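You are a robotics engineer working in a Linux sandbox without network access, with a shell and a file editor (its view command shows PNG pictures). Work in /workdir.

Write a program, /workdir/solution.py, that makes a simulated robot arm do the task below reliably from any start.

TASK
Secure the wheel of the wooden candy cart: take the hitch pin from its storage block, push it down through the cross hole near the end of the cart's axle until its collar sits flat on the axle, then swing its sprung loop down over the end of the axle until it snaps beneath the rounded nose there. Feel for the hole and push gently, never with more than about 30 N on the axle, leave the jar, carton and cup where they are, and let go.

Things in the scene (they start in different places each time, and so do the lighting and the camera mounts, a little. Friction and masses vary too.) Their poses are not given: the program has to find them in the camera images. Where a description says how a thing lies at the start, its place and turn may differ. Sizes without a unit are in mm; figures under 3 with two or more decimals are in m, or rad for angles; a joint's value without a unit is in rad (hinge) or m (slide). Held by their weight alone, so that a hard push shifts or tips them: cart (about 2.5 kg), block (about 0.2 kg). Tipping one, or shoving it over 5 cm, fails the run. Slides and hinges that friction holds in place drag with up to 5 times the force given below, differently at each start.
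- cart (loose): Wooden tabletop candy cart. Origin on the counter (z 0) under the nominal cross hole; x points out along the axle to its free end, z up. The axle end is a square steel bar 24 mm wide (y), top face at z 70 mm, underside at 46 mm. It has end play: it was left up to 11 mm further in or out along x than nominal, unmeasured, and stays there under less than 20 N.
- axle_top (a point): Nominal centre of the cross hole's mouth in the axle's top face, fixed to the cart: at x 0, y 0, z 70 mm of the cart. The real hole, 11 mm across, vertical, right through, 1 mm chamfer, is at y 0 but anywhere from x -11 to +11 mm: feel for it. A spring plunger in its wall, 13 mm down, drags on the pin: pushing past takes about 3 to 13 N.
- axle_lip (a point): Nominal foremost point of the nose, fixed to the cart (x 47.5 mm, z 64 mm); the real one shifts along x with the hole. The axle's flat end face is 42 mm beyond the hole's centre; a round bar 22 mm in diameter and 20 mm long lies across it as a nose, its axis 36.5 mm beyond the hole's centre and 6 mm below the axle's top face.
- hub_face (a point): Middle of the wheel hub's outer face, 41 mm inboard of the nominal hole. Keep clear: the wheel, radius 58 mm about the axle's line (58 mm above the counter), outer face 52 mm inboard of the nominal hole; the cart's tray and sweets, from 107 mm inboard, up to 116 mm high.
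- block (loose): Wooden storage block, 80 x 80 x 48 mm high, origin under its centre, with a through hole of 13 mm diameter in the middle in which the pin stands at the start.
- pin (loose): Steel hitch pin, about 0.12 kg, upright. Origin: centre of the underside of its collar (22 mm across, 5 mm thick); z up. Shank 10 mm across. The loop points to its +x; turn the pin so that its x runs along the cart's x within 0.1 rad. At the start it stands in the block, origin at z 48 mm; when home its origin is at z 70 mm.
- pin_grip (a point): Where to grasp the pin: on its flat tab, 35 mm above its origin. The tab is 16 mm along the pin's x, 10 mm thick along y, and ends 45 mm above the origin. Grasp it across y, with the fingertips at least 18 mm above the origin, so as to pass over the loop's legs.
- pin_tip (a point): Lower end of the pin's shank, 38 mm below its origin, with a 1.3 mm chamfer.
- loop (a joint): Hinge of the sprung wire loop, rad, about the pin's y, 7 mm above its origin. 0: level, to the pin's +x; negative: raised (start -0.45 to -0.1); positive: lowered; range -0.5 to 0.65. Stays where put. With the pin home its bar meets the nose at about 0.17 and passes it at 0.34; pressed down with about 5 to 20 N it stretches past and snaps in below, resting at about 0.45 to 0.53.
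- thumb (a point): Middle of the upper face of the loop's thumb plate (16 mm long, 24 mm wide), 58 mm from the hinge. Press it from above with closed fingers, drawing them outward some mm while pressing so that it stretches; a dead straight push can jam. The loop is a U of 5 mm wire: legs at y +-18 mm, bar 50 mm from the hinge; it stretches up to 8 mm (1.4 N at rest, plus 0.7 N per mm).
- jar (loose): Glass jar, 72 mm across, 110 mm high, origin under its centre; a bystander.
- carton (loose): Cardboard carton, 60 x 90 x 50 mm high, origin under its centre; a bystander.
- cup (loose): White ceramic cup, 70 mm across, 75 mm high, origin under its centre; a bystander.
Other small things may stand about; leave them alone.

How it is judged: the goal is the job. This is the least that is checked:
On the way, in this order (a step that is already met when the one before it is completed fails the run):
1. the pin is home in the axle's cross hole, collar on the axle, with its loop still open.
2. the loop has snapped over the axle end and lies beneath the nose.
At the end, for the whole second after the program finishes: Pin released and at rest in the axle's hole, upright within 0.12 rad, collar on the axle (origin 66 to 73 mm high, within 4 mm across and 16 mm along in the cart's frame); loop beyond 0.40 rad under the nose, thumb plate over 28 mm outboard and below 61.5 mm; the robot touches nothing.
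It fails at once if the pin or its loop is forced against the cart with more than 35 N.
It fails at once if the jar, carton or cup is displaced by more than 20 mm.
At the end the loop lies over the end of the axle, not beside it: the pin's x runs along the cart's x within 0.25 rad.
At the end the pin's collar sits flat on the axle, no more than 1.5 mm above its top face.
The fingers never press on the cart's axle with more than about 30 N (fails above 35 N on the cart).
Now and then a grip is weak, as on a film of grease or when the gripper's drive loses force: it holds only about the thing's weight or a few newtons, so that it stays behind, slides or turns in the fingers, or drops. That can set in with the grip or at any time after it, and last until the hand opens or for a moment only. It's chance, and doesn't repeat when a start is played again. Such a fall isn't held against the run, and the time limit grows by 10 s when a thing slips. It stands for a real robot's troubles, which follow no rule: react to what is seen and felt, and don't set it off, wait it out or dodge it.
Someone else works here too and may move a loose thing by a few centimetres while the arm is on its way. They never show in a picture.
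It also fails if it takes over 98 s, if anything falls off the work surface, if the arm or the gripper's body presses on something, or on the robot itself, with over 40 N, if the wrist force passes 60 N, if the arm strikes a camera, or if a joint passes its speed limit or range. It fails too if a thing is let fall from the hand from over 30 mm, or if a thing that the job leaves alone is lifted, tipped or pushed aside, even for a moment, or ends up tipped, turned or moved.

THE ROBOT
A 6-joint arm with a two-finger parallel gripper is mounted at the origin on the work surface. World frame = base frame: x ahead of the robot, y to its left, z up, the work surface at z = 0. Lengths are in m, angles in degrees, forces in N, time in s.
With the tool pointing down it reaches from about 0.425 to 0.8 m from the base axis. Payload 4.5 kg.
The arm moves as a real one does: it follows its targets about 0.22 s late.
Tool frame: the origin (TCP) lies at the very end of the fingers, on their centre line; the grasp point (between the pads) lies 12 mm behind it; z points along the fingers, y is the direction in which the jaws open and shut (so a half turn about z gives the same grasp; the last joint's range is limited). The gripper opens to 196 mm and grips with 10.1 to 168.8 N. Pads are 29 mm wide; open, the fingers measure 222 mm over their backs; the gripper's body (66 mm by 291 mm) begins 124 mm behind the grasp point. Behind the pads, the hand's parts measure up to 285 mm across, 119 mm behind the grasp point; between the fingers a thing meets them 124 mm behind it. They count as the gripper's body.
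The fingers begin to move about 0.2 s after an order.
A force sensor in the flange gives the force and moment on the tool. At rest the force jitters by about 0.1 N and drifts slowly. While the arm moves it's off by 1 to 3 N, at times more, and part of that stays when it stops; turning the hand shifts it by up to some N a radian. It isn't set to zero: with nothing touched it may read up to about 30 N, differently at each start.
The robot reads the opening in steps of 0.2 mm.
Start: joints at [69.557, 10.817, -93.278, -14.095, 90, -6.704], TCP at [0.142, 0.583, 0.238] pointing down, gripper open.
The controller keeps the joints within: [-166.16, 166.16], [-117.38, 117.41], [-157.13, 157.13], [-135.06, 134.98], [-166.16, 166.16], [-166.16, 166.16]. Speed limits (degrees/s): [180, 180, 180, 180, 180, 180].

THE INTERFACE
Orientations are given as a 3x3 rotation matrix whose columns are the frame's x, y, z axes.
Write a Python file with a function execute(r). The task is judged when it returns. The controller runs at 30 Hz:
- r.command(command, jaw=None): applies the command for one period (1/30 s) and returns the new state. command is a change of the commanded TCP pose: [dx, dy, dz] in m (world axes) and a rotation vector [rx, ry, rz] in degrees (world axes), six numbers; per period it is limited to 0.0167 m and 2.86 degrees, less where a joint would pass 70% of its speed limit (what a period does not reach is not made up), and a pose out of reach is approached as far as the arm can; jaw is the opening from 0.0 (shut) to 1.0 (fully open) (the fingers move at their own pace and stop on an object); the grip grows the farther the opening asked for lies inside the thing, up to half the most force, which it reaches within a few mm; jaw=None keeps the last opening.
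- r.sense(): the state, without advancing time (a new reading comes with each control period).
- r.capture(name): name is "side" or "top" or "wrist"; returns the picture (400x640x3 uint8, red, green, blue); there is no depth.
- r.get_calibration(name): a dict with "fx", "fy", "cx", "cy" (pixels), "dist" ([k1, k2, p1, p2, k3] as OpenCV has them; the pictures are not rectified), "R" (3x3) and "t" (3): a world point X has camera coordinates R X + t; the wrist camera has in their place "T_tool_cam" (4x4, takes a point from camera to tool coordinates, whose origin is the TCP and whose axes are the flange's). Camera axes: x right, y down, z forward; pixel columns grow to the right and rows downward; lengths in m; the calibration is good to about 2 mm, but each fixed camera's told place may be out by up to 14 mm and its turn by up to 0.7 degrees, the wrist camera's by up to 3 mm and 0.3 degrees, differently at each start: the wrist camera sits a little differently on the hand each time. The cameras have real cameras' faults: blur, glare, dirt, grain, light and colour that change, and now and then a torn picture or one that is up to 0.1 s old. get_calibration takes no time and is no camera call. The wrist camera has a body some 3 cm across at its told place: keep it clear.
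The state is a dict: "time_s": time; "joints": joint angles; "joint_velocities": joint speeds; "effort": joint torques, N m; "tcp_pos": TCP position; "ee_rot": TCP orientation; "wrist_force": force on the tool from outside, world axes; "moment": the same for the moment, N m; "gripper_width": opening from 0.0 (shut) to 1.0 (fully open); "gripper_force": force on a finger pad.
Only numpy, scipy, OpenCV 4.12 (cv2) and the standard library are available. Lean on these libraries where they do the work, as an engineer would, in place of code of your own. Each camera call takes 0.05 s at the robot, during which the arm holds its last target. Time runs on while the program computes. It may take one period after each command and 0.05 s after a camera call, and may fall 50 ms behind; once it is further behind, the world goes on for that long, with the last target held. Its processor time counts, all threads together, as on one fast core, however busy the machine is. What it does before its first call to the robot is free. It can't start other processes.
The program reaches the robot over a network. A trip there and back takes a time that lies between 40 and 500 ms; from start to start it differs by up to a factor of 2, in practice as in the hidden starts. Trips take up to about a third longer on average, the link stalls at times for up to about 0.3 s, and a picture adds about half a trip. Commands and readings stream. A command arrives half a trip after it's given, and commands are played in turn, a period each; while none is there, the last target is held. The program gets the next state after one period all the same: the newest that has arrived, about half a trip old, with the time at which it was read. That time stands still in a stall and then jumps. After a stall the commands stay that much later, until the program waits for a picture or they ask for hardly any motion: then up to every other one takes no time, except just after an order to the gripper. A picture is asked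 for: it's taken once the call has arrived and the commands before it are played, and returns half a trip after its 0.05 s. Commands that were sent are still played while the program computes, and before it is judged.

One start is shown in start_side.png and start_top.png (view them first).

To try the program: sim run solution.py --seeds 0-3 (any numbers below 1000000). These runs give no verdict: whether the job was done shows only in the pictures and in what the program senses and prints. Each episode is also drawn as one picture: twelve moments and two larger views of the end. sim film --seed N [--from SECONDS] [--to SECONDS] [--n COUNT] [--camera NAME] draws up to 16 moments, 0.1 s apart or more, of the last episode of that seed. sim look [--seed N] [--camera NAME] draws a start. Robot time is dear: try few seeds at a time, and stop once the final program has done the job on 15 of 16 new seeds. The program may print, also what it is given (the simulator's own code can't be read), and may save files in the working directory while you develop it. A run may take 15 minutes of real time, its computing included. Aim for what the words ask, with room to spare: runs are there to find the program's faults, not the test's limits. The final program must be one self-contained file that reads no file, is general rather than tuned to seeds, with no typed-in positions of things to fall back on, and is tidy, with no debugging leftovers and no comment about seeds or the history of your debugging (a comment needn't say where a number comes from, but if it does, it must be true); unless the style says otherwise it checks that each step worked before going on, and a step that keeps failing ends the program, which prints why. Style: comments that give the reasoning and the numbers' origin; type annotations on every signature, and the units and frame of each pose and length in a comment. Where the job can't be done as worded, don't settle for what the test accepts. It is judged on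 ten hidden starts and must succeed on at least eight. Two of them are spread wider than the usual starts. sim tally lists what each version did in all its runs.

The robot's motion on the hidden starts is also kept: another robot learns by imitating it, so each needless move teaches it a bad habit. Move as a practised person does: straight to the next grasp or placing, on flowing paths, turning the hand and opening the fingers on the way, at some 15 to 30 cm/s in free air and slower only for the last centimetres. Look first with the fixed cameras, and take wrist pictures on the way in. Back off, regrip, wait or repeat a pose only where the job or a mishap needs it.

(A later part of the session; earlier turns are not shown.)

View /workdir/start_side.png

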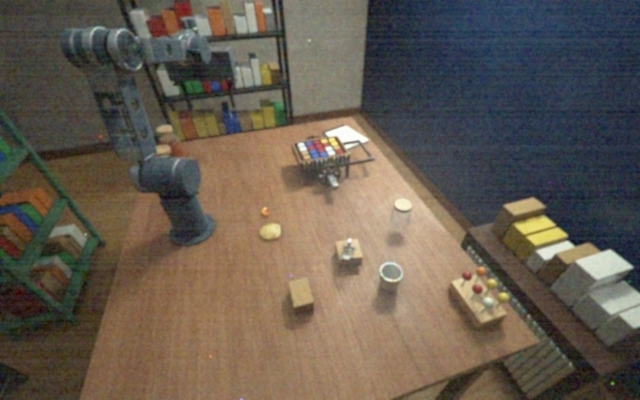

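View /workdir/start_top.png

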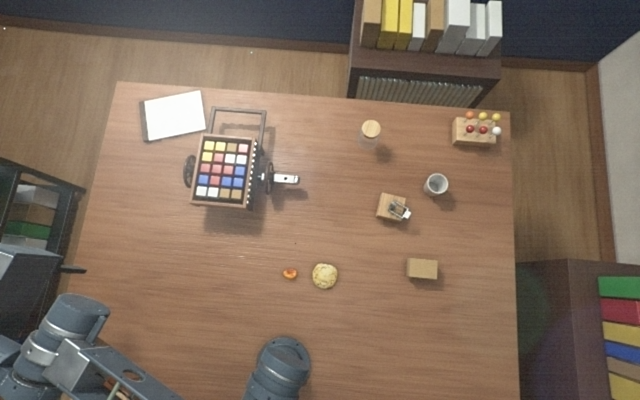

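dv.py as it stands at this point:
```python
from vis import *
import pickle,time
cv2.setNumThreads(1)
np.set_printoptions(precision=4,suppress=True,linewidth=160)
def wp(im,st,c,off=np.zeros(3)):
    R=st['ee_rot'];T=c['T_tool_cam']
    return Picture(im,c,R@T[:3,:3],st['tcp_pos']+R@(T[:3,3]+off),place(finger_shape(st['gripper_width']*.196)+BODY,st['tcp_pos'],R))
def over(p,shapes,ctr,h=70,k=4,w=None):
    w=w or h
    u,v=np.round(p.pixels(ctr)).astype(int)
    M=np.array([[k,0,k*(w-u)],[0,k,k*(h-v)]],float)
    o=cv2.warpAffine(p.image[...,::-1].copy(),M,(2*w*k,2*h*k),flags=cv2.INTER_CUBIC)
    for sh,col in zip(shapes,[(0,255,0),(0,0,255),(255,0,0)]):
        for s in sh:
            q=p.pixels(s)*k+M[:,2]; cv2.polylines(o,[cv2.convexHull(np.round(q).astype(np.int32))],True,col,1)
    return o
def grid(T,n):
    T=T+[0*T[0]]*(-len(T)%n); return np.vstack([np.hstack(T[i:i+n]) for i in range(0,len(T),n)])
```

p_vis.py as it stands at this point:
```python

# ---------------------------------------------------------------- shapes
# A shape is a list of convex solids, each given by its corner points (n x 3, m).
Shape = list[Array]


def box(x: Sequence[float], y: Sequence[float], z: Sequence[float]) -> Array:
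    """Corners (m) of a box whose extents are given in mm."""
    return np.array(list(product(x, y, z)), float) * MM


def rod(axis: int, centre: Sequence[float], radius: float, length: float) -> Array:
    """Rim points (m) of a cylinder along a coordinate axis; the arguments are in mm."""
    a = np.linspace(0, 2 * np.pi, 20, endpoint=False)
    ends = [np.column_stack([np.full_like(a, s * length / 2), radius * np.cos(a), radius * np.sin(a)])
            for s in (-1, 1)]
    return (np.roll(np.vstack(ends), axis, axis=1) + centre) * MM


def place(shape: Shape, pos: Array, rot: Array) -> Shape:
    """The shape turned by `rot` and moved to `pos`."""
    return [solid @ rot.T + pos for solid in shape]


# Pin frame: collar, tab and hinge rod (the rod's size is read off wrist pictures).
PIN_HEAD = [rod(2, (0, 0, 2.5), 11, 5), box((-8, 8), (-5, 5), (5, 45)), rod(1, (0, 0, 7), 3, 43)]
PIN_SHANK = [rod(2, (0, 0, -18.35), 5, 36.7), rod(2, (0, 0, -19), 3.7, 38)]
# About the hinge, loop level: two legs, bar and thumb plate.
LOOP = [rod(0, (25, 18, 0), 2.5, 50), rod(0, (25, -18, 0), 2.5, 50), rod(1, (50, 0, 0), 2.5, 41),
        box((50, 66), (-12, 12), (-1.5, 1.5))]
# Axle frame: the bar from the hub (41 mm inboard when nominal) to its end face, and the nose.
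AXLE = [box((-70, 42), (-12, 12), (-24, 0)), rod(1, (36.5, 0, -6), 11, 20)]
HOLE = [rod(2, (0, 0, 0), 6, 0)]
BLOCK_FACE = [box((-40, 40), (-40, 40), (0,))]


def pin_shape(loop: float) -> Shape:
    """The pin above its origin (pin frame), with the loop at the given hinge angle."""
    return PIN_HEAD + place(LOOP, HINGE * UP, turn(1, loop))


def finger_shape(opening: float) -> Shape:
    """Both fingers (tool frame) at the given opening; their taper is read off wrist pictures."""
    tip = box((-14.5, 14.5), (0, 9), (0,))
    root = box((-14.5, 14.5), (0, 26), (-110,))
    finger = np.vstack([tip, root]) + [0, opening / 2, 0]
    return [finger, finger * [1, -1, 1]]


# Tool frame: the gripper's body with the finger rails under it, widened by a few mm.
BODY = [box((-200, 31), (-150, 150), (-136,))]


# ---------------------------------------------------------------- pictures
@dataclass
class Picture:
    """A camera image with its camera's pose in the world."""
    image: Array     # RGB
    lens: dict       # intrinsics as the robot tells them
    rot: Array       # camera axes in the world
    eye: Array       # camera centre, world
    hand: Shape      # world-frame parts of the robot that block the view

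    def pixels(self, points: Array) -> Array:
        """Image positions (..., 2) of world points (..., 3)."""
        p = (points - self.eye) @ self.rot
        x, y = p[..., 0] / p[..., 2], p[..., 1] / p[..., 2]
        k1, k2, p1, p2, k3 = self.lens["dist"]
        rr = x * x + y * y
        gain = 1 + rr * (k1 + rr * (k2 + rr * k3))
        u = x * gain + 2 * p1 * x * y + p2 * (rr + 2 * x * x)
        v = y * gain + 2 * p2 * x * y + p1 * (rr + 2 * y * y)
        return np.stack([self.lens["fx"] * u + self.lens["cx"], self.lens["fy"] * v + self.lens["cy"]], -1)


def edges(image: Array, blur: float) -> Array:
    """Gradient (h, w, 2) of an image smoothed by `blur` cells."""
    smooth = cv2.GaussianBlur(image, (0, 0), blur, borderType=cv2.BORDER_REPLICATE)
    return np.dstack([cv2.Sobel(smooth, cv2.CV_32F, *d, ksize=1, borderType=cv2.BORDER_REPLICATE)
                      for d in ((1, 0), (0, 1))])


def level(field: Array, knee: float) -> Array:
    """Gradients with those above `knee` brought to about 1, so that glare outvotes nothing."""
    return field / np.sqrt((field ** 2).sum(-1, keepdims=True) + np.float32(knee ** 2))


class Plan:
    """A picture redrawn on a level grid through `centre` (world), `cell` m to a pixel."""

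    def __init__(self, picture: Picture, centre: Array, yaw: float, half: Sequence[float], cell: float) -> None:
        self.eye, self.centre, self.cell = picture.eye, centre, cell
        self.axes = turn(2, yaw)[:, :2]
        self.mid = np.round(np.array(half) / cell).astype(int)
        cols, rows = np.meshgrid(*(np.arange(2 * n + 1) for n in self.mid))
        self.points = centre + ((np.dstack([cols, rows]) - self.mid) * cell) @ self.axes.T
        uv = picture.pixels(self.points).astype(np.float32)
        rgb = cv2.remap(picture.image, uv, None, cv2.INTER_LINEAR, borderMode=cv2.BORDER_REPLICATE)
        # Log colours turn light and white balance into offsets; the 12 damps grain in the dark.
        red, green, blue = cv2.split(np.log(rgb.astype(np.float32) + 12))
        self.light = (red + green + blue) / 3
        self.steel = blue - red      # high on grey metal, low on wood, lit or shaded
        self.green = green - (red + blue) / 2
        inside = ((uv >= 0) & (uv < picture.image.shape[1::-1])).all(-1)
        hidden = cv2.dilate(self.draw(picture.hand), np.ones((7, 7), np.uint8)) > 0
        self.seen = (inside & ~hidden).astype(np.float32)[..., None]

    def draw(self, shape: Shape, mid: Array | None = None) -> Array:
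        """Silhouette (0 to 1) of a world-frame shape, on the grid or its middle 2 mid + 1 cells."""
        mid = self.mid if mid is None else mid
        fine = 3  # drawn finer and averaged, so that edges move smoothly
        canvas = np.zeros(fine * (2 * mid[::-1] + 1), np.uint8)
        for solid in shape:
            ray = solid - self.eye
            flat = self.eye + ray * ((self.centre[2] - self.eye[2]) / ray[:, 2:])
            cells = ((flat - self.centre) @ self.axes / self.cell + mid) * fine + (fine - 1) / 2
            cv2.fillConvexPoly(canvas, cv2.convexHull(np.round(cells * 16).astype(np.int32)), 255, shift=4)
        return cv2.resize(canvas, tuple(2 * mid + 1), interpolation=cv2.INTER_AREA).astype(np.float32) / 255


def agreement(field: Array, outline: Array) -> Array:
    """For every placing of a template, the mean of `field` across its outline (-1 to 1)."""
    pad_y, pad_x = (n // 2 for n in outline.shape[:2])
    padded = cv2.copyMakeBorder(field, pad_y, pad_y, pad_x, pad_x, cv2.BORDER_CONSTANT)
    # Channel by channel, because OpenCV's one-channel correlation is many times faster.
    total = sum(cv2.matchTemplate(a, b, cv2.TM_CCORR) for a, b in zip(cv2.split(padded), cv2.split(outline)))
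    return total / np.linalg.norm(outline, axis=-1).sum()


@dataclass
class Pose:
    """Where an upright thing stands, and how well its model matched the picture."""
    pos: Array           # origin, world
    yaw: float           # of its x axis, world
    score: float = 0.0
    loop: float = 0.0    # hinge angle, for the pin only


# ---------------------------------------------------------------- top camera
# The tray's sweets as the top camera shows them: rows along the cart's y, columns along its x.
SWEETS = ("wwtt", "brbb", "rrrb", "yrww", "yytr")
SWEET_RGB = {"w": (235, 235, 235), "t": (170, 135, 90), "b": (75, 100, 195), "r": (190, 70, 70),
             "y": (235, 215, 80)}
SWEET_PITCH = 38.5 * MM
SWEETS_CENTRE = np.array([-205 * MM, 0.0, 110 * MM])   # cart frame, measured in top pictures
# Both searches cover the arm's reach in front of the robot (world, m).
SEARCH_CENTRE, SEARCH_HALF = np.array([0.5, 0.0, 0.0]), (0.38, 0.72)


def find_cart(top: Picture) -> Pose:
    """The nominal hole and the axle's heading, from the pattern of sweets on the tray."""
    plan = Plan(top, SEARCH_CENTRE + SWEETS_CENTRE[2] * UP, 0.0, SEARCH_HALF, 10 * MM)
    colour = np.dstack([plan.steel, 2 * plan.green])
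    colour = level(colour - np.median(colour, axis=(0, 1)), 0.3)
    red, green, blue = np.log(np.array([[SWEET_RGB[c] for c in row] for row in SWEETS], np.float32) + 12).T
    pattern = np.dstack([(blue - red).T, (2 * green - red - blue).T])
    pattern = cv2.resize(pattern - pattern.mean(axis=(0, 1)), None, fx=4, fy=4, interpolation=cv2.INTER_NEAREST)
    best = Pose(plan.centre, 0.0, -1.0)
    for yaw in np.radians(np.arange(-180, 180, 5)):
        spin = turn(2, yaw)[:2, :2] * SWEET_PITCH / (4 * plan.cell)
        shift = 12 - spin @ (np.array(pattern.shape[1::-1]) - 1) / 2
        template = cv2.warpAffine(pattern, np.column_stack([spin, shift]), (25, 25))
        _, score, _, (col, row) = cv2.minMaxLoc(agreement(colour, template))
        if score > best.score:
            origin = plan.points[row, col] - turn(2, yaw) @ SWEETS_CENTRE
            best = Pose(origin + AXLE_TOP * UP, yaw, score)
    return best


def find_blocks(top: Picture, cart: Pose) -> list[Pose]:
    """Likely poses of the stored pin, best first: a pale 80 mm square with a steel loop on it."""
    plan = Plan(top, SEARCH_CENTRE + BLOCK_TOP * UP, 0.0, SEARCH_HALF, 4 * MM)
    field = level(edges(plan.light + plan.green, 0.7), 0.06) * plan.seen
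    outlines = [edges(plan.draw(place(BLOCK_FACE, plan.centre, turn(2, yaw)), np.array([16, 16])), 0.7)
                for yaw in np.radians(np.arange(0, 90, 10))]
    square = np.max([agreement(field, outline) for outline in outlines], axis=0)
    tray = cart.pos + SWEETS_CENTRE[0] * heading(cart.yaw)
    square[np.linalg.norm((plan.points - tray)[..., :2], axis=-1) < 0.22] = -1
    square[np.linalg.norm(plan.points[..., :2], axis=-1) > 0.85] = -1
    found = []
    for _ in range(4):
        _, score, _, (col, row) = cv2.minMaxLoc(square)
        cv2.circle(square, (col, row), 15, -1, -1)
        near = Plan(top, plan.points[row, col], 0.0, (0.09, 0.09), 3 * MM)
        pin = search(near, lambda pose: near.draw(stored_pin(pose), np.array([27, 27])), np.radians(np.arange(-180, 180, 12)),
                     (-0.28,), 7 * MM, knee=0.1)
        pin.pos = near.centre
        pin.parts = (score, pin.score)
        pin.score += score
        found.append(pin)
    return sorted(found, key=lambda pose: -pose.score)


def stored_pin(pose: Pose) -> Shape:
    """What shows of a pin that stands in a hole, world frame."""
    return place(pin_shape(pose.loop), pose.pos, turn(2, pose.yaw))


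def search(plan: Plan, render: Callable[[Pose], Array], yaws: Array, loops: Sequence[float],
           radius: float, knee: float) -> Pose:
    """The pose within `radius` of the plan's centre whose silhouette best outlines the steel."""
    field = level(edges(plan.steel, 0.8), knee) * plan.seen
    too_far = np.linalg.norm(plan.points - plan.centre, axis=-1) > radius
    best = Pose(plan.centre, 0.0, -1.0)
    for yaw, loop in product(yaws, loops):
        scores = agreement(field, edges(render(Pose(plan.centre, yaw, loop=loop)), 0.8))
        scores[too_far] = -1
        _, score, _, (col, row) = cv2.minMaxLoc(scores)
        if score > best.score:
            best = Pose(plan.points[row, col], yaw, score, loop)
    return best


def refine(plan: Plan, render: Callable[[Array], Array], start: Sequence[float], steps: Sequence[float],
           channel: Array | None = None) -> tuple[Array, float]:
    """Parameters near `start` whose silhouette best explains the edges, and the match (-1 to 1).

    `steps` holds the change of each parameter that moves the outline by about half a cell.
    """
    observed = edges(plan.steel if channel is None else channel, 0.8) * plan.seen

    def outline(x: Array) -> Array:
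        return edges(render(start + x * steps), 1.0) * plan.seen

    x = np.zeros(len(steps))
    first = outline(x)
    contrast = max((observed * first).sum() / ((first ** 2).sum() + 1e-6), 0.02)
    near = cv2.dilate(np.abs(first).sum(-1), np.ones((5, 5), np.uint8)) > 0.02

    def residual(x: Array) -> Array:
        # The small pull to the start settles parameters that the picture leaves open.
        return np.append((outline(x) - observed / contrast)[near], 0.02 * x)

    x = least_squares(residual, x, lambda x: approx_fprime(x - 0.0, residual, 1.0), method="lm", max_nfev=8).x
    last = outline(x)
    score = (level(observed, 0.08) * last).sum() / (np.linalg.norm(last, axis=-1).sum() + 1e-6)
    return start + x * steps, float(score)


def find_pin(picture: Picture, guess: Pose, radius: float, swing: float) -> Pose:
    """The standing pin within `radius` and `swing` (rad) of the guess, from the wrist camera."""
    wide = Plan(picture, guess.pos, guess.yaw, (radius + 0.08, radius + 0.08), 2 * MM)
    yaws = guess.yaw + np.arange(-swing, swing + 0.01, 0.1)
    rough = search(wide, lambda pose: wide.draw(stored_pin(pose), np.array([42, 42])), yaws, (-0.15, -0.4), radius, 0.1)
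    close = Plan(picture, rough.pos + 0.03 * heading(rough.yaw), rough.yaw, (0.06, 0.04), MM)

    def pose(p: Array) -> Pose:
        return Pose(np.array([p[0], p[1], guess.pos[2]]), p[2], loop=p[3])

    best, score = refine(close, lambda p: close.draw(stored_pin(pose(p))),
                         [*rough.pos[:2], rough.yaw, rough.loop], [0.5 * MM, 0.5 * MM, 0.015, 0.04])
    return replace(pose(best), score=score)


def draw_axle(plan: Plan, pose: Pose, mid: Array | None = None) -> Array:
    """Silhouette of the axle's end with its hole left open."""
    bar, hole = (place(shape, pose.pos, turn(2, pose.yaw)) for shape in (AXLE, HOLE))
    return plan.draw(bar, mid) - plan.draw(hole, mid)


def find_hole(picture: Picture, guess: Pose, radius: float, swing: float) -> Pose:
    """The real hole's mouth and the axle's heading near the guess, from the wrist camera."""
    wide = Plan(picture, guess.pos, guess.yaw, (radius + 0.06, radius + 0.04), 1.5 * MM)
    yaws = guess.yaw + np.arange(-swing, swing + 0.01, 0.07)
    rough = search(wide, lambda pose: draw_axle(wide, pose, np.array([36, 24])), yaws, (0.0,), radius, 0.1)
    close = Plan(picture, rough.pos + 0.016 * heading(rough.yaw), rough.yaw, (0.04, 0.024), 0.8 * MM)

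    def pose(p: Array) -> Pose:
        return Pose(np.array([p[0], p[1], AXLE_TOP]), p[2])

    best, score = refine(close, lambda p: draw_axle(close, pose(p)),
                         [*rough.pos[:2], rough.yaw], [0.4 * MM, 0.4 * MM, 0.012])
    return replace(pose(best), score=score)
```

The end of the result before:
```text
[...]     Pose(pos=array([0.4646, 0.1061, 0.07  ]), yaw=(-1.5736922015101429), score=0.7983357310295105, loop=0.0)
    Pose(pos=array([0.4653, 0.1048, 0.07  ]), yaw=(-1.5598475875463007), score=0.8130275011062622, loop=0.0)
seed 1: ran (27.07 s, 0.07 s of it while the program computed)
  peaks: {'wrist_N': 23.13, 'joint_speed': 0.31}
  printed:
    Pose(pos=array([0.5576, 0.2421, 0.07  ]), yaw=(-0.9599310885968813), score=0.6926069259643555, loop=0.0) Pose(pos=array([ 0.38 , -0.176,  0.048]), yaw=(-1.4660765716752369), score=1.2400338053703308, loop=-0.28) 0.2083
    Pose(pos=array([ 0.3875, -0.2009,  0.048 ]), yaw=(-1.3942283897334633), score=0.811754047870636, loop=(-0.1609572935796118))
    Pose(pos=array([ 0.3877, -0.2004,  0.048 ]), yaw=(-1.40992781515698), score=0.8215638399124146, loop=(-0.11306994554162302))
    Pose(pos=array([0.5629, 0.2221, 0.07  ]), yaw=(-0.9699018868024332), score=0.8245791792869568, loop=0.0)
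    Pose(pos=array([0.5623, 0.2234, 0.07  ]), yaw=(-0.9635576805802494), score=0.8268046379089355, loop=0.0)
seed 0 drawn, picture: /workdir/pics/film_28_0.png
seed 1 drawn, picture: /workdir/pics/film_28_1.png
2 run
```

```bash
cd /workdir; cat >> dv.py <<'E'
def load(s): return pickle.load(open(f'd/s{s}.pkl','rb'))
def plot(s,t0=0,t1=999,W=1500,H=420):
    log,_=load(s); log=[l for l in log if t0<=l[0]['time_s']<=t1]
    t=np.array([l[0]['time_s'] for l in log]); F=np.array([l[0]['wrist_force'] for l in log]); F-=np.median(F[:10],0)
    R=log[-1][0]['ee_rot']; F=np.c_[-F@R[:,0],F@R[:,1],F[:,2]]
    z=np.array([l[0]['tcp_pos'][2] for l in log]); zc=np.array([l[1][2] for l in log]); w=np.array([l[0]['gripper_width']*196 for l in log])
    o=np.full((H,W,3),255,np.uint8); X=lambda t_:(40+(t_-t[0])/(t[-1]-t[0])*(W-50)); Y=lambda f:H-(f+10)/45*H
    for f in range(-10,35,5): cv2.line(o,(0,int(Y(f))),(W,int(Y(f))),(225,)*3); cv2.putText(o,f'{f}|{50+f*4}',(0,int(Y(f))),0,.35,(0,0,0))
    for k in range(int(t[0])+1,int(t[-1])+1): cv2.line(o,(int(X(k)),0),(int(X(k)),H),(225,)*3); cv2.putText(o,str(k),(int(X(k)),H-3),0,.4,(0,0,0))
    for v,c in ((F[:,0],(0,0,255)),(F[:,1],(0,160,0)),(F[:,2],(255,0,0)),((z*1000-50)/4,(0,0,0)),((zc*1000-50)/4,(160,160,160)),(w/4,(0,180,220))):
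        cv2.polylines(o,[np.c_[X(t),Y(v)].astype(np.int32)],False,c,1,cv2.LINE_AA)
    cv2.putText(o,f'seed {s}',(70,15),0,.5,(0,0,0)); return o
def crops(s,k=3):
    return [cv2.resize(p[0][130:290,235:365,::-1],None,fx=k,fy=k,interpolation=cv2.INTER_CUBIC) for p in load(s)[1] if p[3]=='wrist']
E
python3 - <<'E'
from dv import *
cv2.imwrite('m.png',grid(crops(0)[2:]+crops(1)[2:],5))
cv2.imwrite('m2.png',np.vstack([plot(0,3),plot(1,3)]))
for s in (0,1):
  log,_=load(s)
  i=np.argmin([l[1][2] if l[0]['time_s']>12 else 9 for l in log])
  for l in log[i-24:i+22:2]: print(round(l[0]['time_s'],2),l[0]['tcp_pos']*1000,(l[0]['tcp_pos']-l[1])*1000,l[0]['wrist_force'].round(1),l[0]['gripper_force'],l[0]['gripper_width']*196)
E
```

View /workdir/m.png

View /workdir/m2.png

```text
17.51 [464.5004 106.1713 165.2846] [-0.0729  0.1136 -1.982 ] [  1.8   6.2 -11.4] 0.0 40.073770992366406
17.57 [464.4148 106.1673 166.1674] [-0.1585  0.1096 -1.0993] [  1.4   6.6 -11.6] 0.0 40.073770992366406
17.64 [464.3934 106.1632 166.6756] [-0.1799  0.1055 -0.5911] [  1.8   6.6 -11.7] 0.0 40.073770992366406
17.86 [464.4885 106.1705 167.3695] [-0.0829  0.7451  0.5557] [  1.7   6.9 -11.7] 0.0 40.073770992366406
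17.93 [464.519  106.173  167.4577] [-0.0433  3.9093  2.9082] [  1.5   6.9 -11.5] 0.0 40.073770992366406
17.99 [464.5327 106.1717 167.4952] [-0.0131  9.599   7.0214] [  1.6   7.1 -11.4] 0.0 40.073770992366406
18.06 [464.6599 105.7649 167.469 ] [ 0.1379 17.4127 12.8824] [  1.7   7.6 -11.1] 0.0 40.073770992366406
18.12 [465.008  103.9779 166.8239] [ 0.5172 26.3755 19.9359] [  1.7   7.9 -10.3] 0.0 37.47639694656489
18.19 [465.255  100.3058 164.5488] [ 0.8007 35.3105 26.6895] [  1.1   7.  -10.2] 0.0 26.34479389312977
18.26 [465.2602  94.4343 160.2073] [ 0.8364 39.998  29.91  ] [  1.7   7.9 -10. ] 0.0 12.430290076335876
18.32 [465.2474  86.3035 154.1285] [ 0.8463 39.708  29.4465] [ 2.4  8.  -9. ] 0.0 3.1539541984732824
18.39 [465.2559  76.5861 146.9808] [ 0.8694 35.018  25.8993] [ 2.2  7.6 -9.5] 0.0 0.7421068702290076
18.46 [465.1546  66.6694 139.7026] [ 0.7724 26.6114 19.7026] [  1.6   6.1 -11.1] 0.0 0.3710534351145038
18.52 [464.9675  57.7588 133.1921] [ 0.5854 17.7007 13.1921] [  1.6   5.6 -11.4] 0.0 0.3710534351145038
18.59 [464.7356  50.7089 128.065 ] [ 0.3534 10.6509  8.065 ] [  1.    6.  -11.2] 0.0 0.3710534351145038
18.66 [464.5753  46.0613 124.7   ] [0.1931 6.0033 4.7   ] [  2.    6.  -12.1] 0.0 0.3710534351145038
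18.73 [464.5517  43.3697 122.815 ] [0.1696 3.3117 2.815 ] [  1.6   6.4 -11.3] 0.0 0.3710534351145038
18.79 [464.5772  41.9158 121.816 ] [0.195  1.8578 1.816 ] [  2.    6.7 -10.8] 0.0 0.3710534351145038
18.86 [464.5955  41.1576 121.2783] [0.2134 1.0996 1.2783] [  2.    7.1 -10.9] 0.0 0.3710534351145038
18.93 [464.583   40.7688 120.9608] [0.2009 0.7108 0.9608] [  2.1   6.6 -10.8] 0.0 0.3710534351145038
18.99 [464.5639  40.5575 120.7719] [0.1818 0.4995 0.7719] [  2.    6.5 -10.9] 0.0 0.3710534351145038
19.06 [464.5374  40.4486 120.6496] [0.1552 0.3905 0.6496] [  2.    6.6 -10.7] 0.0 0.3710534351145038
21.0 [562.8951 222.2455  94.0068] [0.0176 0.1829 1.5402] [5.4 0.  1.6] 84.3911612033844 9.461862595419847
21.07 [562.9024 222.2456  93.7486] [0.0249 0.1831 1.5486] [ 5.4 -0.   1.5] 84.39054608345032 9.461862595419847
21.13 [562.9099 222.2488  93.4913] [0.0324 0.1863 1.558 ] [5.4 0.2 1.2] 84.39038872718811 9.461862595419847
21.2 [562.916  222.2485  93.2321] [0.0384 0.186  1.5655] [5.5 0.2 1. ] 84.38857555389404 9.461862595419847
21.27 [562.9182 222.2599  92.9732] [0.0407 0.1974 1.5732] [ 5.3 -0.2  2.2] 84.38719153404236 9.461862595419847
21.33 [563.057  222.338   92.8909] [0.1794 0.2754 1.7575] [5.  0.3 3.6] 84.38572525978088 9.461862595419847
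21.4 [563.2168 222.4336  92.8285] [0.3393 0.3711 1.9618] [4.5 0.3 4.8] 84.38333630561829 9.461862595419847
21.47 [563.3639 222.5381  92.7608] [0.4864 0.4756 2.1608] [4.5 0.5 5.6] 84.38555002212524 9.461862595419847
21.53 [563.5364 222.6446  92.7163] [0.6589 0.582  2.383 ] [4.  0.9 7. ] 84.38487410545349 9.461862595419847
21.6 [563.7082 222.7522  92.6799] [0.8307 0.6896 2.6132] [3.9 0.9 7.9] 84.38379049301147 9.461862595419847
21.67 [563.8843 222.8641  92.651 ] [1.0068 0.8016 2.851 ] [3.6 1.2 9.5] 84.38146591186523 9.461862595419847
21.73 [564.0533 222.9714  92.6197] [1.1758 0.9088 3.0863] [ 3.4  1.2 11. ] 84.37835454940796 9.461862595419847
21.8 [564.2258 223.077   92.5945] [1.3483 1.0144 3.3278] [ 3.2  1.7 12.2] 84.3769919872284 9.461862595419847
21.87 [564.4001 223.1757  92.5714] [1.5226 1.1132 3.3048] [ 2.3  1.4 14. ] 84.3748927116394 9.461862595419847
21.93 [564.5731 223.2661  92.5515] [1.6956 1.2036 3.2849] [ 1.8  1.8 15.2] 84.37586903572083 9.461862595419847
22.0 [564.7274 223.3457  92.5345] [1.8499 1.2832 3.2678] [ 1.3  1.6 16.6] 84.38027858734131 9.461862595419847
22.07 [564.8155 223.3899  92.5183] [1.938  1.3274 3.2516] [ 0.4  1.4 18.2] 84.3863046169281 9.461862595419847
22.13 [564.8438 223.398   92.5091] [1.9663 1.3355 3.2424] [-0.4  1.4 18.9] 84.39076066017151 9.461862595419847
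22.2 [564.8478 223.4024  92.5   ] [1.9703 1.3398 3.2334] [-0.9  1.  19.7] 84.3928062915802 9.461862595419847
22.27 [564.8557 223.4013  92.501 ] [1.9782 1.3388 3.2343] [-0.9  1.  19.6] 84.39394354820251 9.461862595419847
22.33 [564.8599 223.4028  92.4968] [1.9824 1.3403 3.2302] [-1.2  1.  19.8] 84.39485192298889 9.461862595419847
22.4 [564.8642 223.4038  92.5008] [1.9866 1.3413 3.2341] [-1.3  1.1 19.8] 84.39490914344788 9.461862595419847
22.64 [564.8651 223.4054  92.5021] [1.9875 1.3428 3.2355] [-1.3  1.  19.9] 84.39545273780823 9.461862595419847
```

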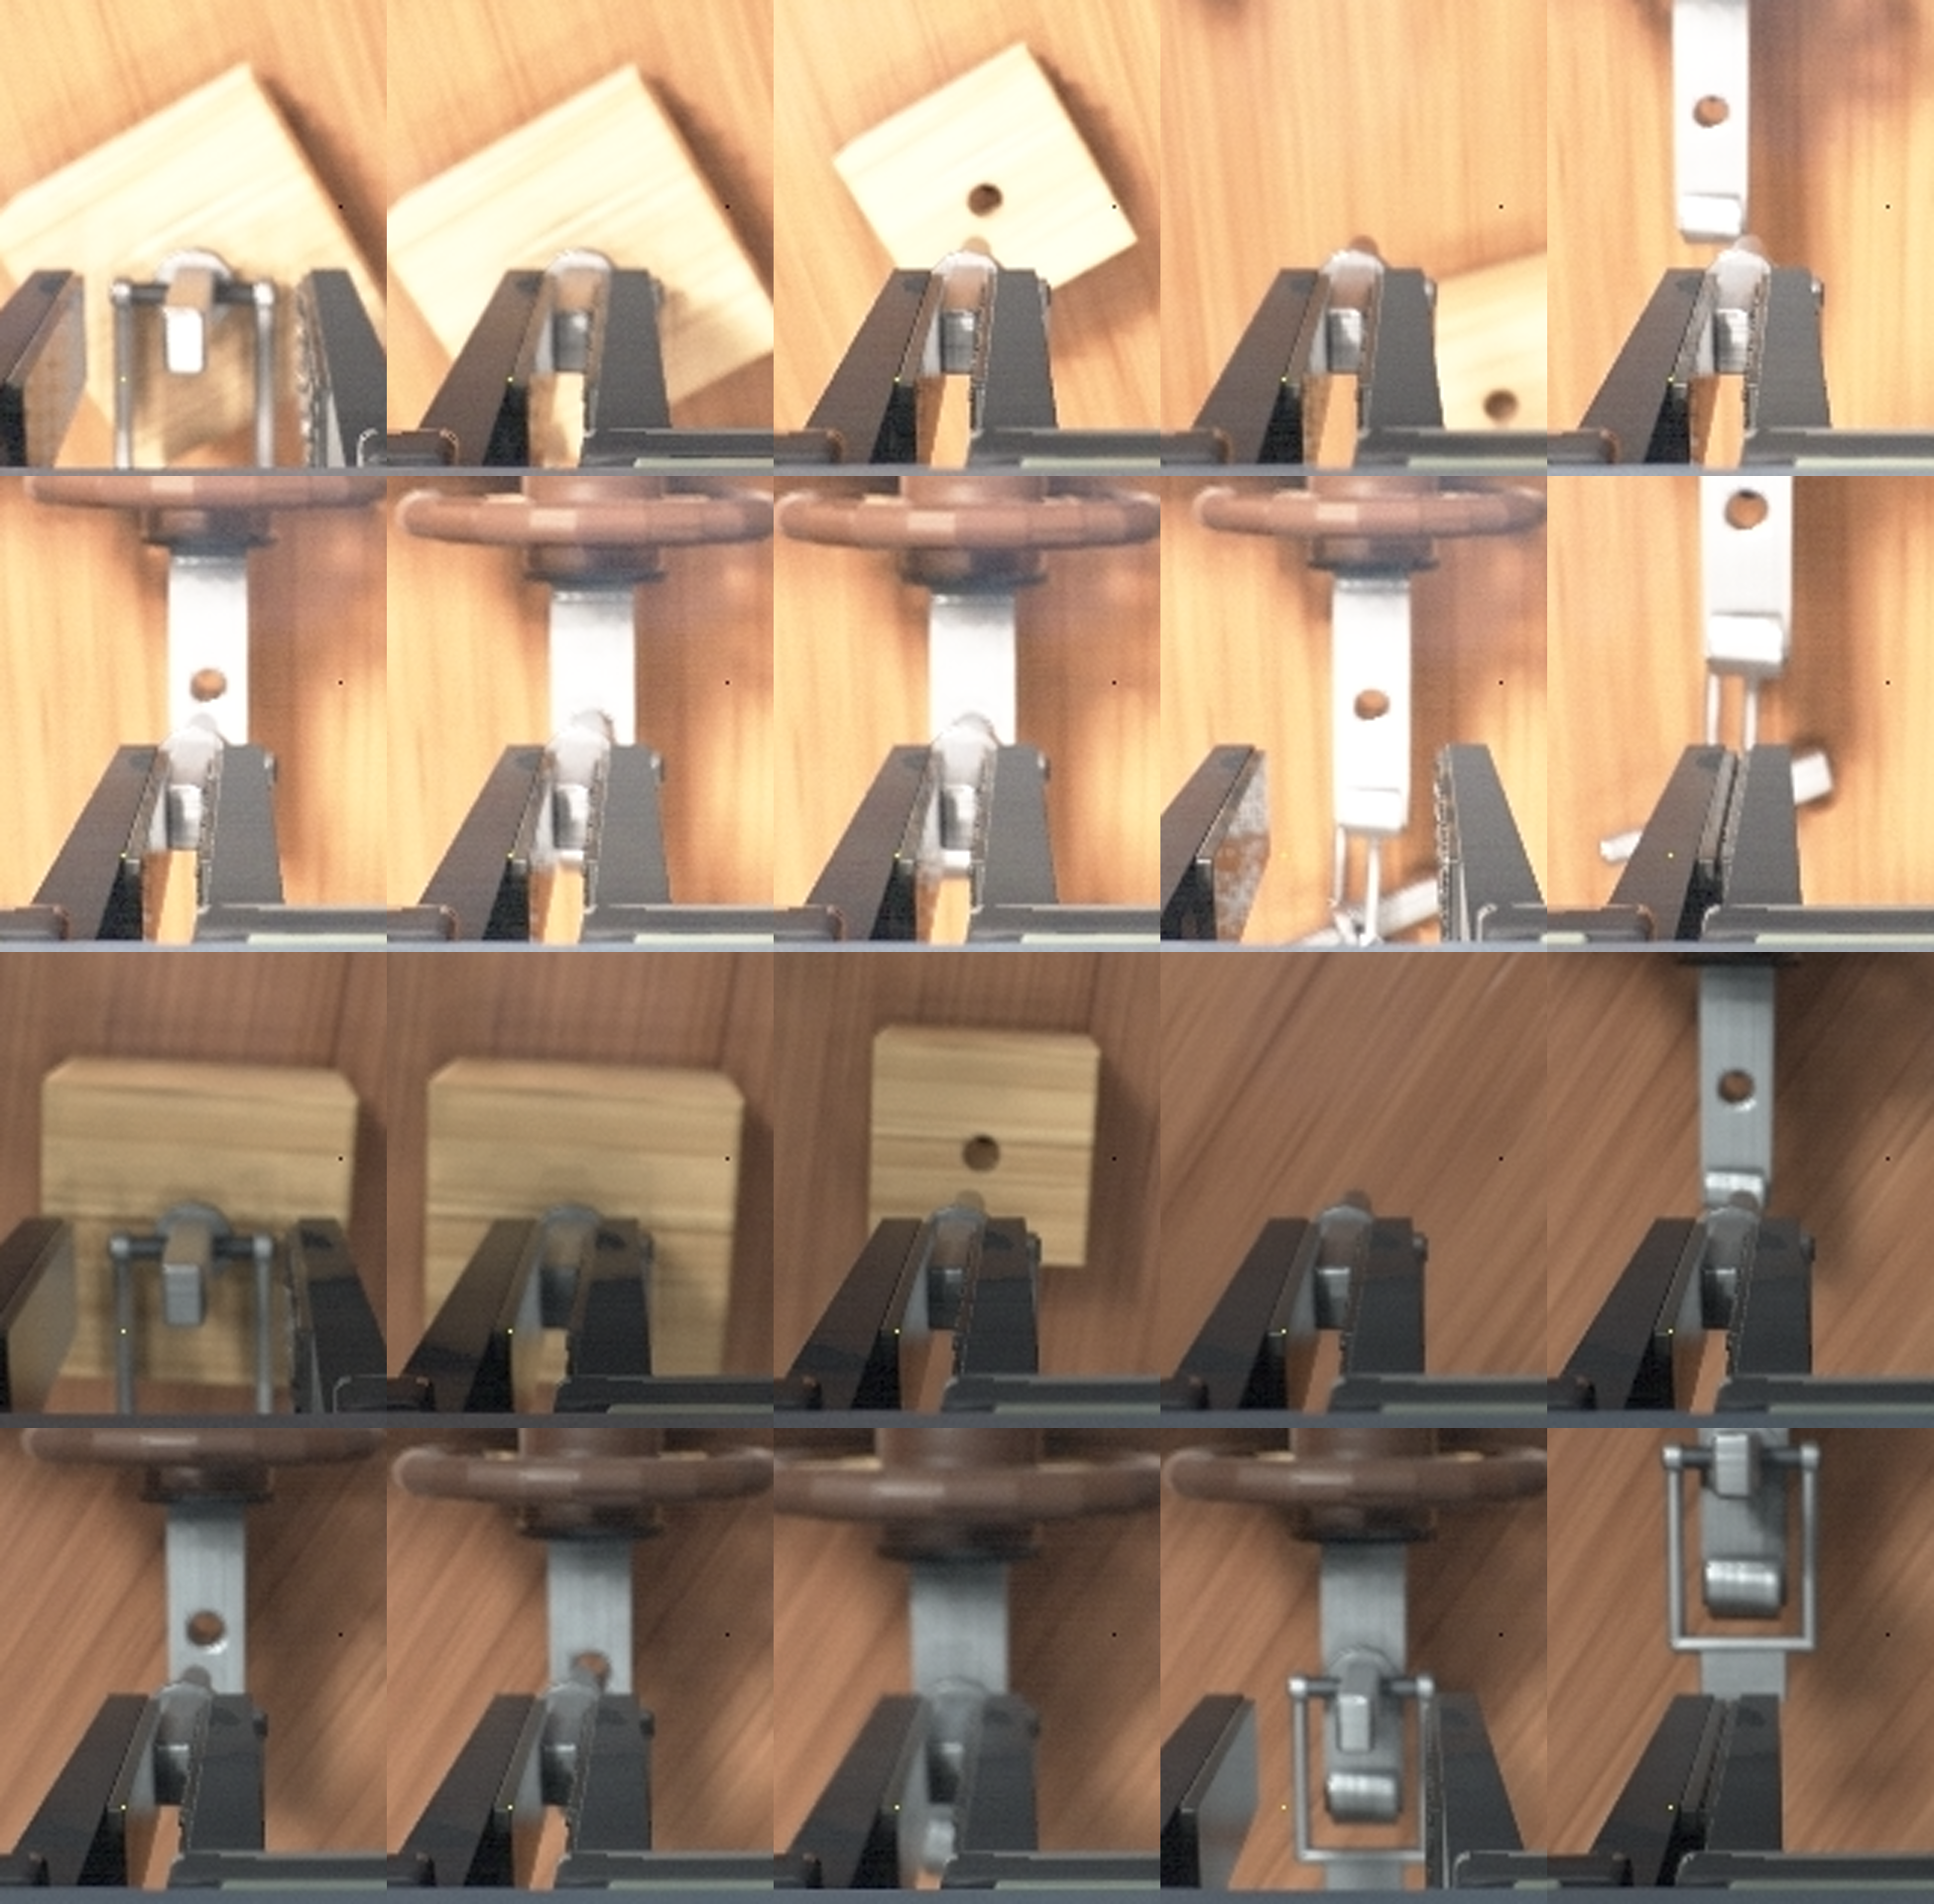

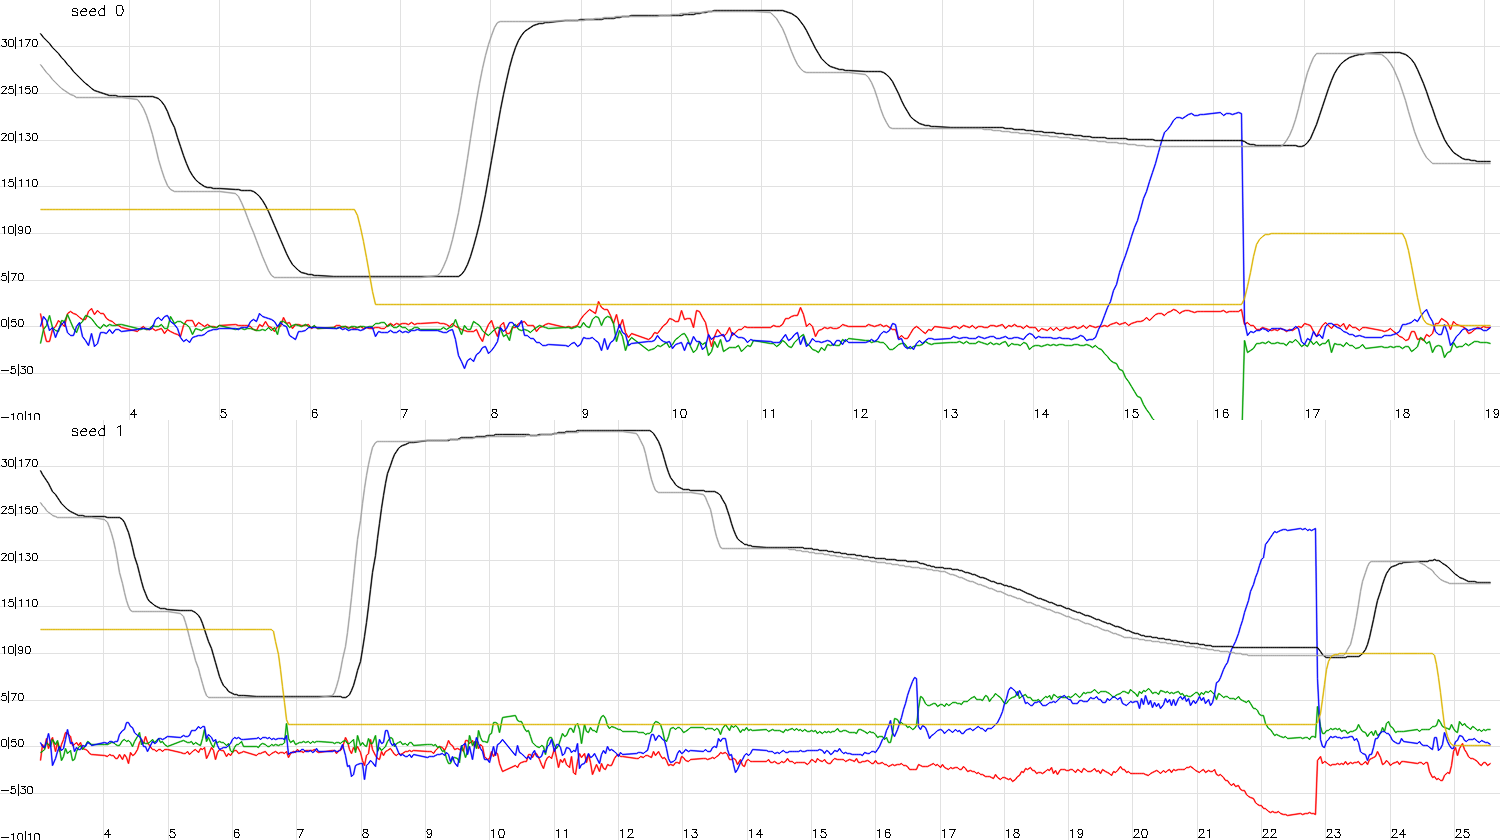

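```bash
cd /workdir; cat > t5.py <<'E'
from dv import *
P=[load(0)[1][1][:3],load(1)[1][1][:3],pickle.load(open('d/w3.pkl','rb'))[0],load(0)[1][6][:3]]
T=[]
for im,st,c in P:
    p=wp(im,st,c);R=st['ee_rot']
    # grid in tool plane z=0
    xs=np.arange(25,-25,-.125);ys=np.arange(-62,50,.125)
    X,Y=np.meshgrid(xs,ys,indexing='ij'); W=st['tcp_pos']+np.dstack([X,Y,0*X])*MM@R.T
    o=cv2.remap(im,p.pixels(W).astype(np.float32),None,cv2.INTER_CUBIC)[...,::-1].copy()
    w=st['gripper_width']*98
    for y in (w,-w,w+13,-w-13): cv2.line(o,(int((y+62)*8),0),(int((y+62)*8),130),(0,255,0))
    cv2.line(o,(0,84),(900,84),(0,255,0)); T.append(o); print(w, c['T_tool_cam'][:3,3])
cv2.imwrite('m.png',grid(T,2))
E
python3 t5.py
```

View /workdir/m.png

```text
25.046106870229004 [ 0.0798  0.0163 -0.2444]
25.046106870229004 [ 0.0798  0.0163 -0.2444]
19.573068702290072 [ 0.0798  0.0163 -0.2444]
4.730931297709923 [ 0.0798  0.0163 -0.2444]
```

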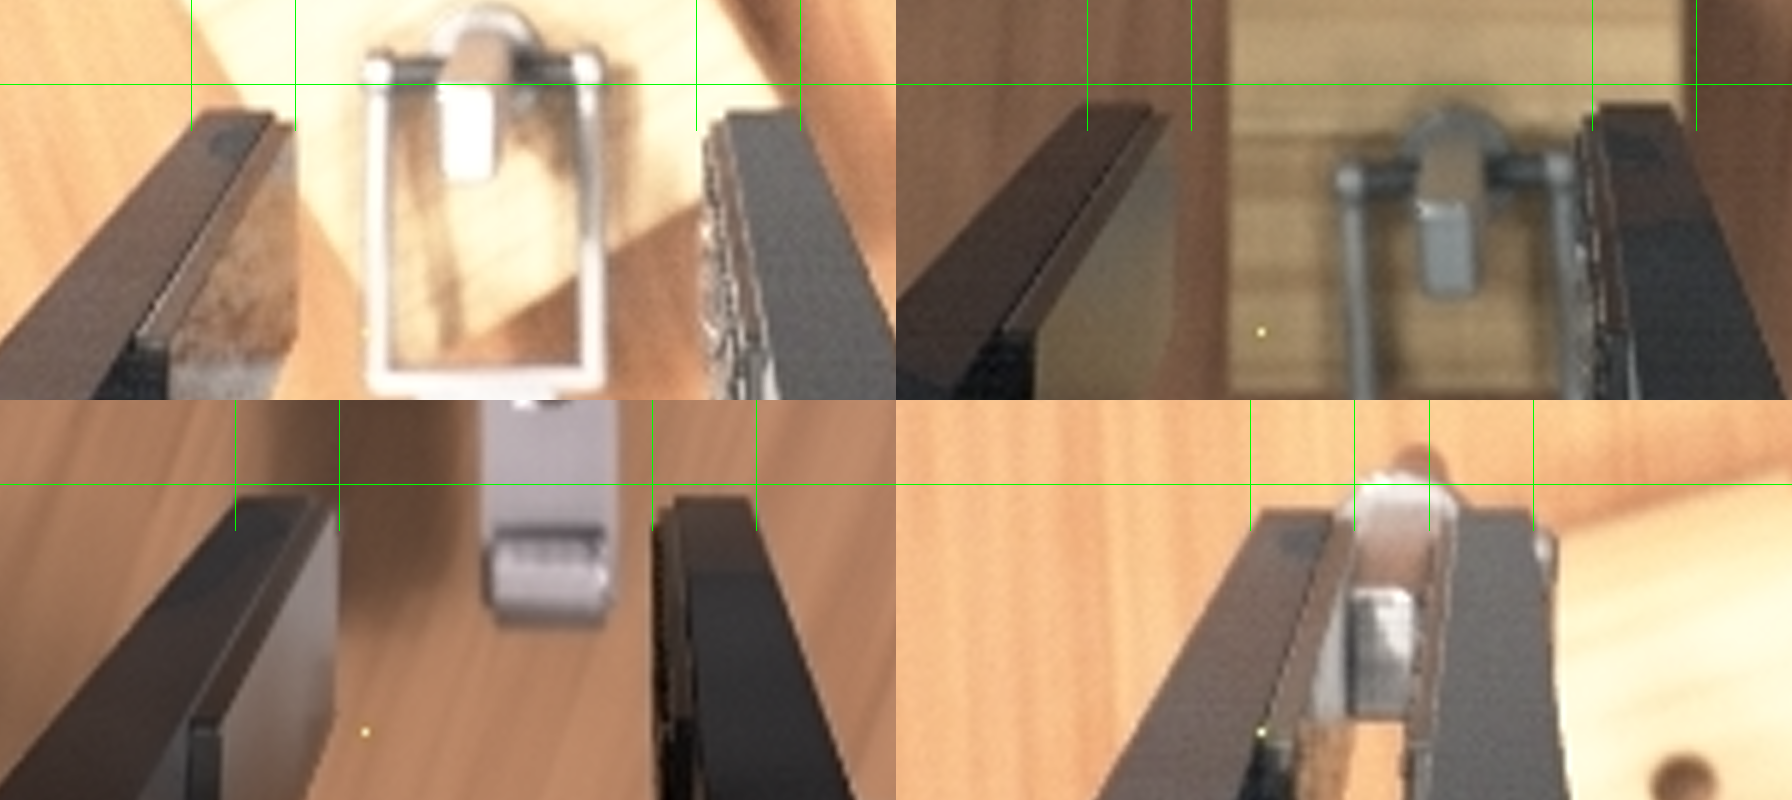

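```bash
cd /workdir; for s in $(seq 0 23); do f=$(sim look --seed $s --camera wrist | awk '{print $2}'); cp $f d/lw$s.png; done
python3 - <<'E'
s=open('p_vis.py').read()
s=s.replace("tip = box((-14.5, 14.5), (0, 9), (0,))","tip = box((-14.5, 14.5), (0.5, 12.5), (0,))").replace("(0, 26), (-110,)","(0.5, 17), (-110,)")
s+='''

def mount_error(picture: Picture, tcp: Array, rot: Array, opening: float) -> tuple[Array, float]:
    """How far (tool frame) the camera really sits from where the picture says, and the match.

    The fingertips' place is known, so if they appear shifted, the camera is shifted the other way.
    """
    plan = Plan(replace(picture, hand=[]), tcp + 0.008 * rot[:, 0], np.arctan2(rot[1, 0], rot[0, 0]),
                (0.018, opening / 2 + 0.03), 0.7 * MM)
    plan.steel = plan.steel - plan.light    # the fingers are both grey and dark
    fingers = finger_shape(opening)
    rough = search(plan, lambda pose: plan.draw(place(fingers, tcp, rot)), [0.0], (0.0,), 7 * MM, 0.15)
    seen, score = refine(plan, lambda p: plan.draw(place(fingers, tcp + [*p, 0], rot)),
                         (rough.pos - plan.centre)[:2], [0.35 * MM] * 2)
    return -rot.T @ [*seen, 0], score
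'''
s=s.replace('''steps: Sequence[float],
           channel: Array | None = None)''','''steps: Sequence[float])''').replace("plan.steel if channel is None else channel","plan.steel")
s=s.replace("lambda x: approx_fprime(x - 0.0, residual, 1.0), method=\"lm\", max_nfev=8)","lambda x: approx_fprime(x - 0.5 * 0, residual, 1.0), method=\"lm\", max_nfev=8)").replace(" - 0.5 * 0","")
open('p_vis.py','w').write(s)
E
cat p_head.py p_vis.py p_arm.py > vis.py; cat > t6.py <<'E'
from dv import *
c=load(0)[1][1][2]; st=load(0)[1][0][1]
A=[];T=[]
for s in range(24):
    p=wp(cv2.imread(f'd/lw{s}.png')[...,::-1].copy(),st,c); e,sc=mount_error(p,st['tcp_pos'],st['ee_rot'],.196); A.append(e); print(s,e*1e3,round(sc,2))
print(np.mean(A,0)*1e3,np.std(A,0)*1e3)
for L in (load(0)[1][1:],load(1)[1][1:],pickle.load(open('d/w3.pkl','rb'))):
    for l in L:
        p=wp(*l[:3]);st=l[1];t=time.time();e,sc=mount_error(p,st['tcp_pos'],st['ee_rot'],st['gripper_width']*.196); print(e*1e3,round(sc,2),round(st['gripper_width']*196),round(time.time()-t,3))
    print()
E
python3 t6.py
```

```text
0 [ 3.4218 -0.7992 -0.0029] 0.92
1 [ 2.9886  1.7665 -0.0028] 0.91
2 [ 3.5957 -0.8425 -0.0031] 0.95
3 [ 1.8079 -0.1013 -0.0016] 0.92
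4 [ 1.075  -0.2844 -0.0009] 0.93
5 [-0.8811 -0.8548  0.0009] 0.95
6 [ 2.3055 -1.274  -0.0019] 0.85
7 [ 2.1    -0.     -0.0018] 0.92
8 [ 2.3166  0.451  -0.0021] 0.9
9 [ 1.4284 -1.4989 -0.0011] 0.93
10 [ 3.3203  2.0025 -0.0031] 0.95
11 [ 3.9002 -1.5647 -0.0033] 0.92
12 [ 1.1795 -0.1135 -0.001 ] 0.9
13 [ 1.6178 -2.207  -0.0012] 0.92
14 [ 2.8    -0.7    -0.0024] 0.93
15 [ 2.2045  2.6489 -0.0022] 0.88
16 [ 3.5    -0.     -0.0031] 0.9
17 [0. 0. 0.] 0.89
18 [ 3.4284 -0.0152 -0.003 ] 0.8
19 [ 1.591   1.3099 -0.0015] 0.9
20 [ 2.0419 -0.1358 -0.0018] 0.9
21 [ 1.11   -0.8381 -0.0009] 0.94
22 [ 2.2829 -0.9262 -0.0019] 0.96
23 [ 3.1194 -0.6257 -0.0027] 0.8
[ 2.1773 -0.1918 -0.0019] [1.1539 1.1368 0.001 ]
[ 4.1645 -0.684   0.0037] 0.84 50 0.063
[ 4.2361 -0.5709  0.0035] 0.85 50 0.049
[ 4.5048 -0.4342  0.0039] 0.81 50 0.044
[ 2.9959 -2.6292  0.0024] 0.7 9 0.028
[ 3.1622 -2.0415  0.0039] 0.71 9 0.025
[ 3.5637 -1.3898  0.003 ] 0.74 9 0.027
[ 3.5    -1.4     0.0029] 0.73 9 0.024
[ 3.5018 -1.4039  0.0028] 0.72 9 0.026
[ 3.5154 -1.4114  0.0029] 0.71 9 0.026
[ 3.5117 -1.4086 -0.0035] 0.72 9 0.024
[ 4.4543 -0.4167  0.0027] 0.83 40 0.035
[ 4.1778 -0.6941  0.004 ] 0.81 0 0.022

[3.563  2.4967 0.0032] 0.76 50 0.032
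[3.5807 2.42   0.0038] 0.83 50 0.032
[3.585  2.3776 0.0038] 0.76 50 0.034
[1.9733 0.0601 0.002 ] 0.68 9 0.024
[2.2083 0.2905 0.0028] 0.69 9 0.025
[3.09   1.4105 0.0014] 0.76 9 0.026
[2.4426 0.8539 0.002 ] 0.68 9 0.025
[2.4239 0.693  0.002 ] 0.69 9 0.028
[2.7954 0.7121 0.0026] 0.66 9 0.027
[2.5749 0.6273 0.0056] 0.67 9 0.03
[3.811  2.2987 0.0031] 0.84 40 0.054
[3.8151 2.4649 0.0052] 0.87 0 0.041

[2.5564 0.5573 0.    ] 0.76 39 0.052
[2.6088 0.5605 0.    ] 0.84 39 0.039
[2.3953 0.5308 0.    ] 0.77 39 0.035
[2.4162 0.5093 0.0002] 0.82 39 0.035
[ 3.0093  0.5171 -0.    ] 0.93 39 0.03
[ 3.1248  0.5872 -0.0003] 0.88 39 0.034
[ 2.6323  0.4174 -0.    ] 0.89 39 0.045
[2.65   0.4147 0.    ] 0.91 39 0.045
```

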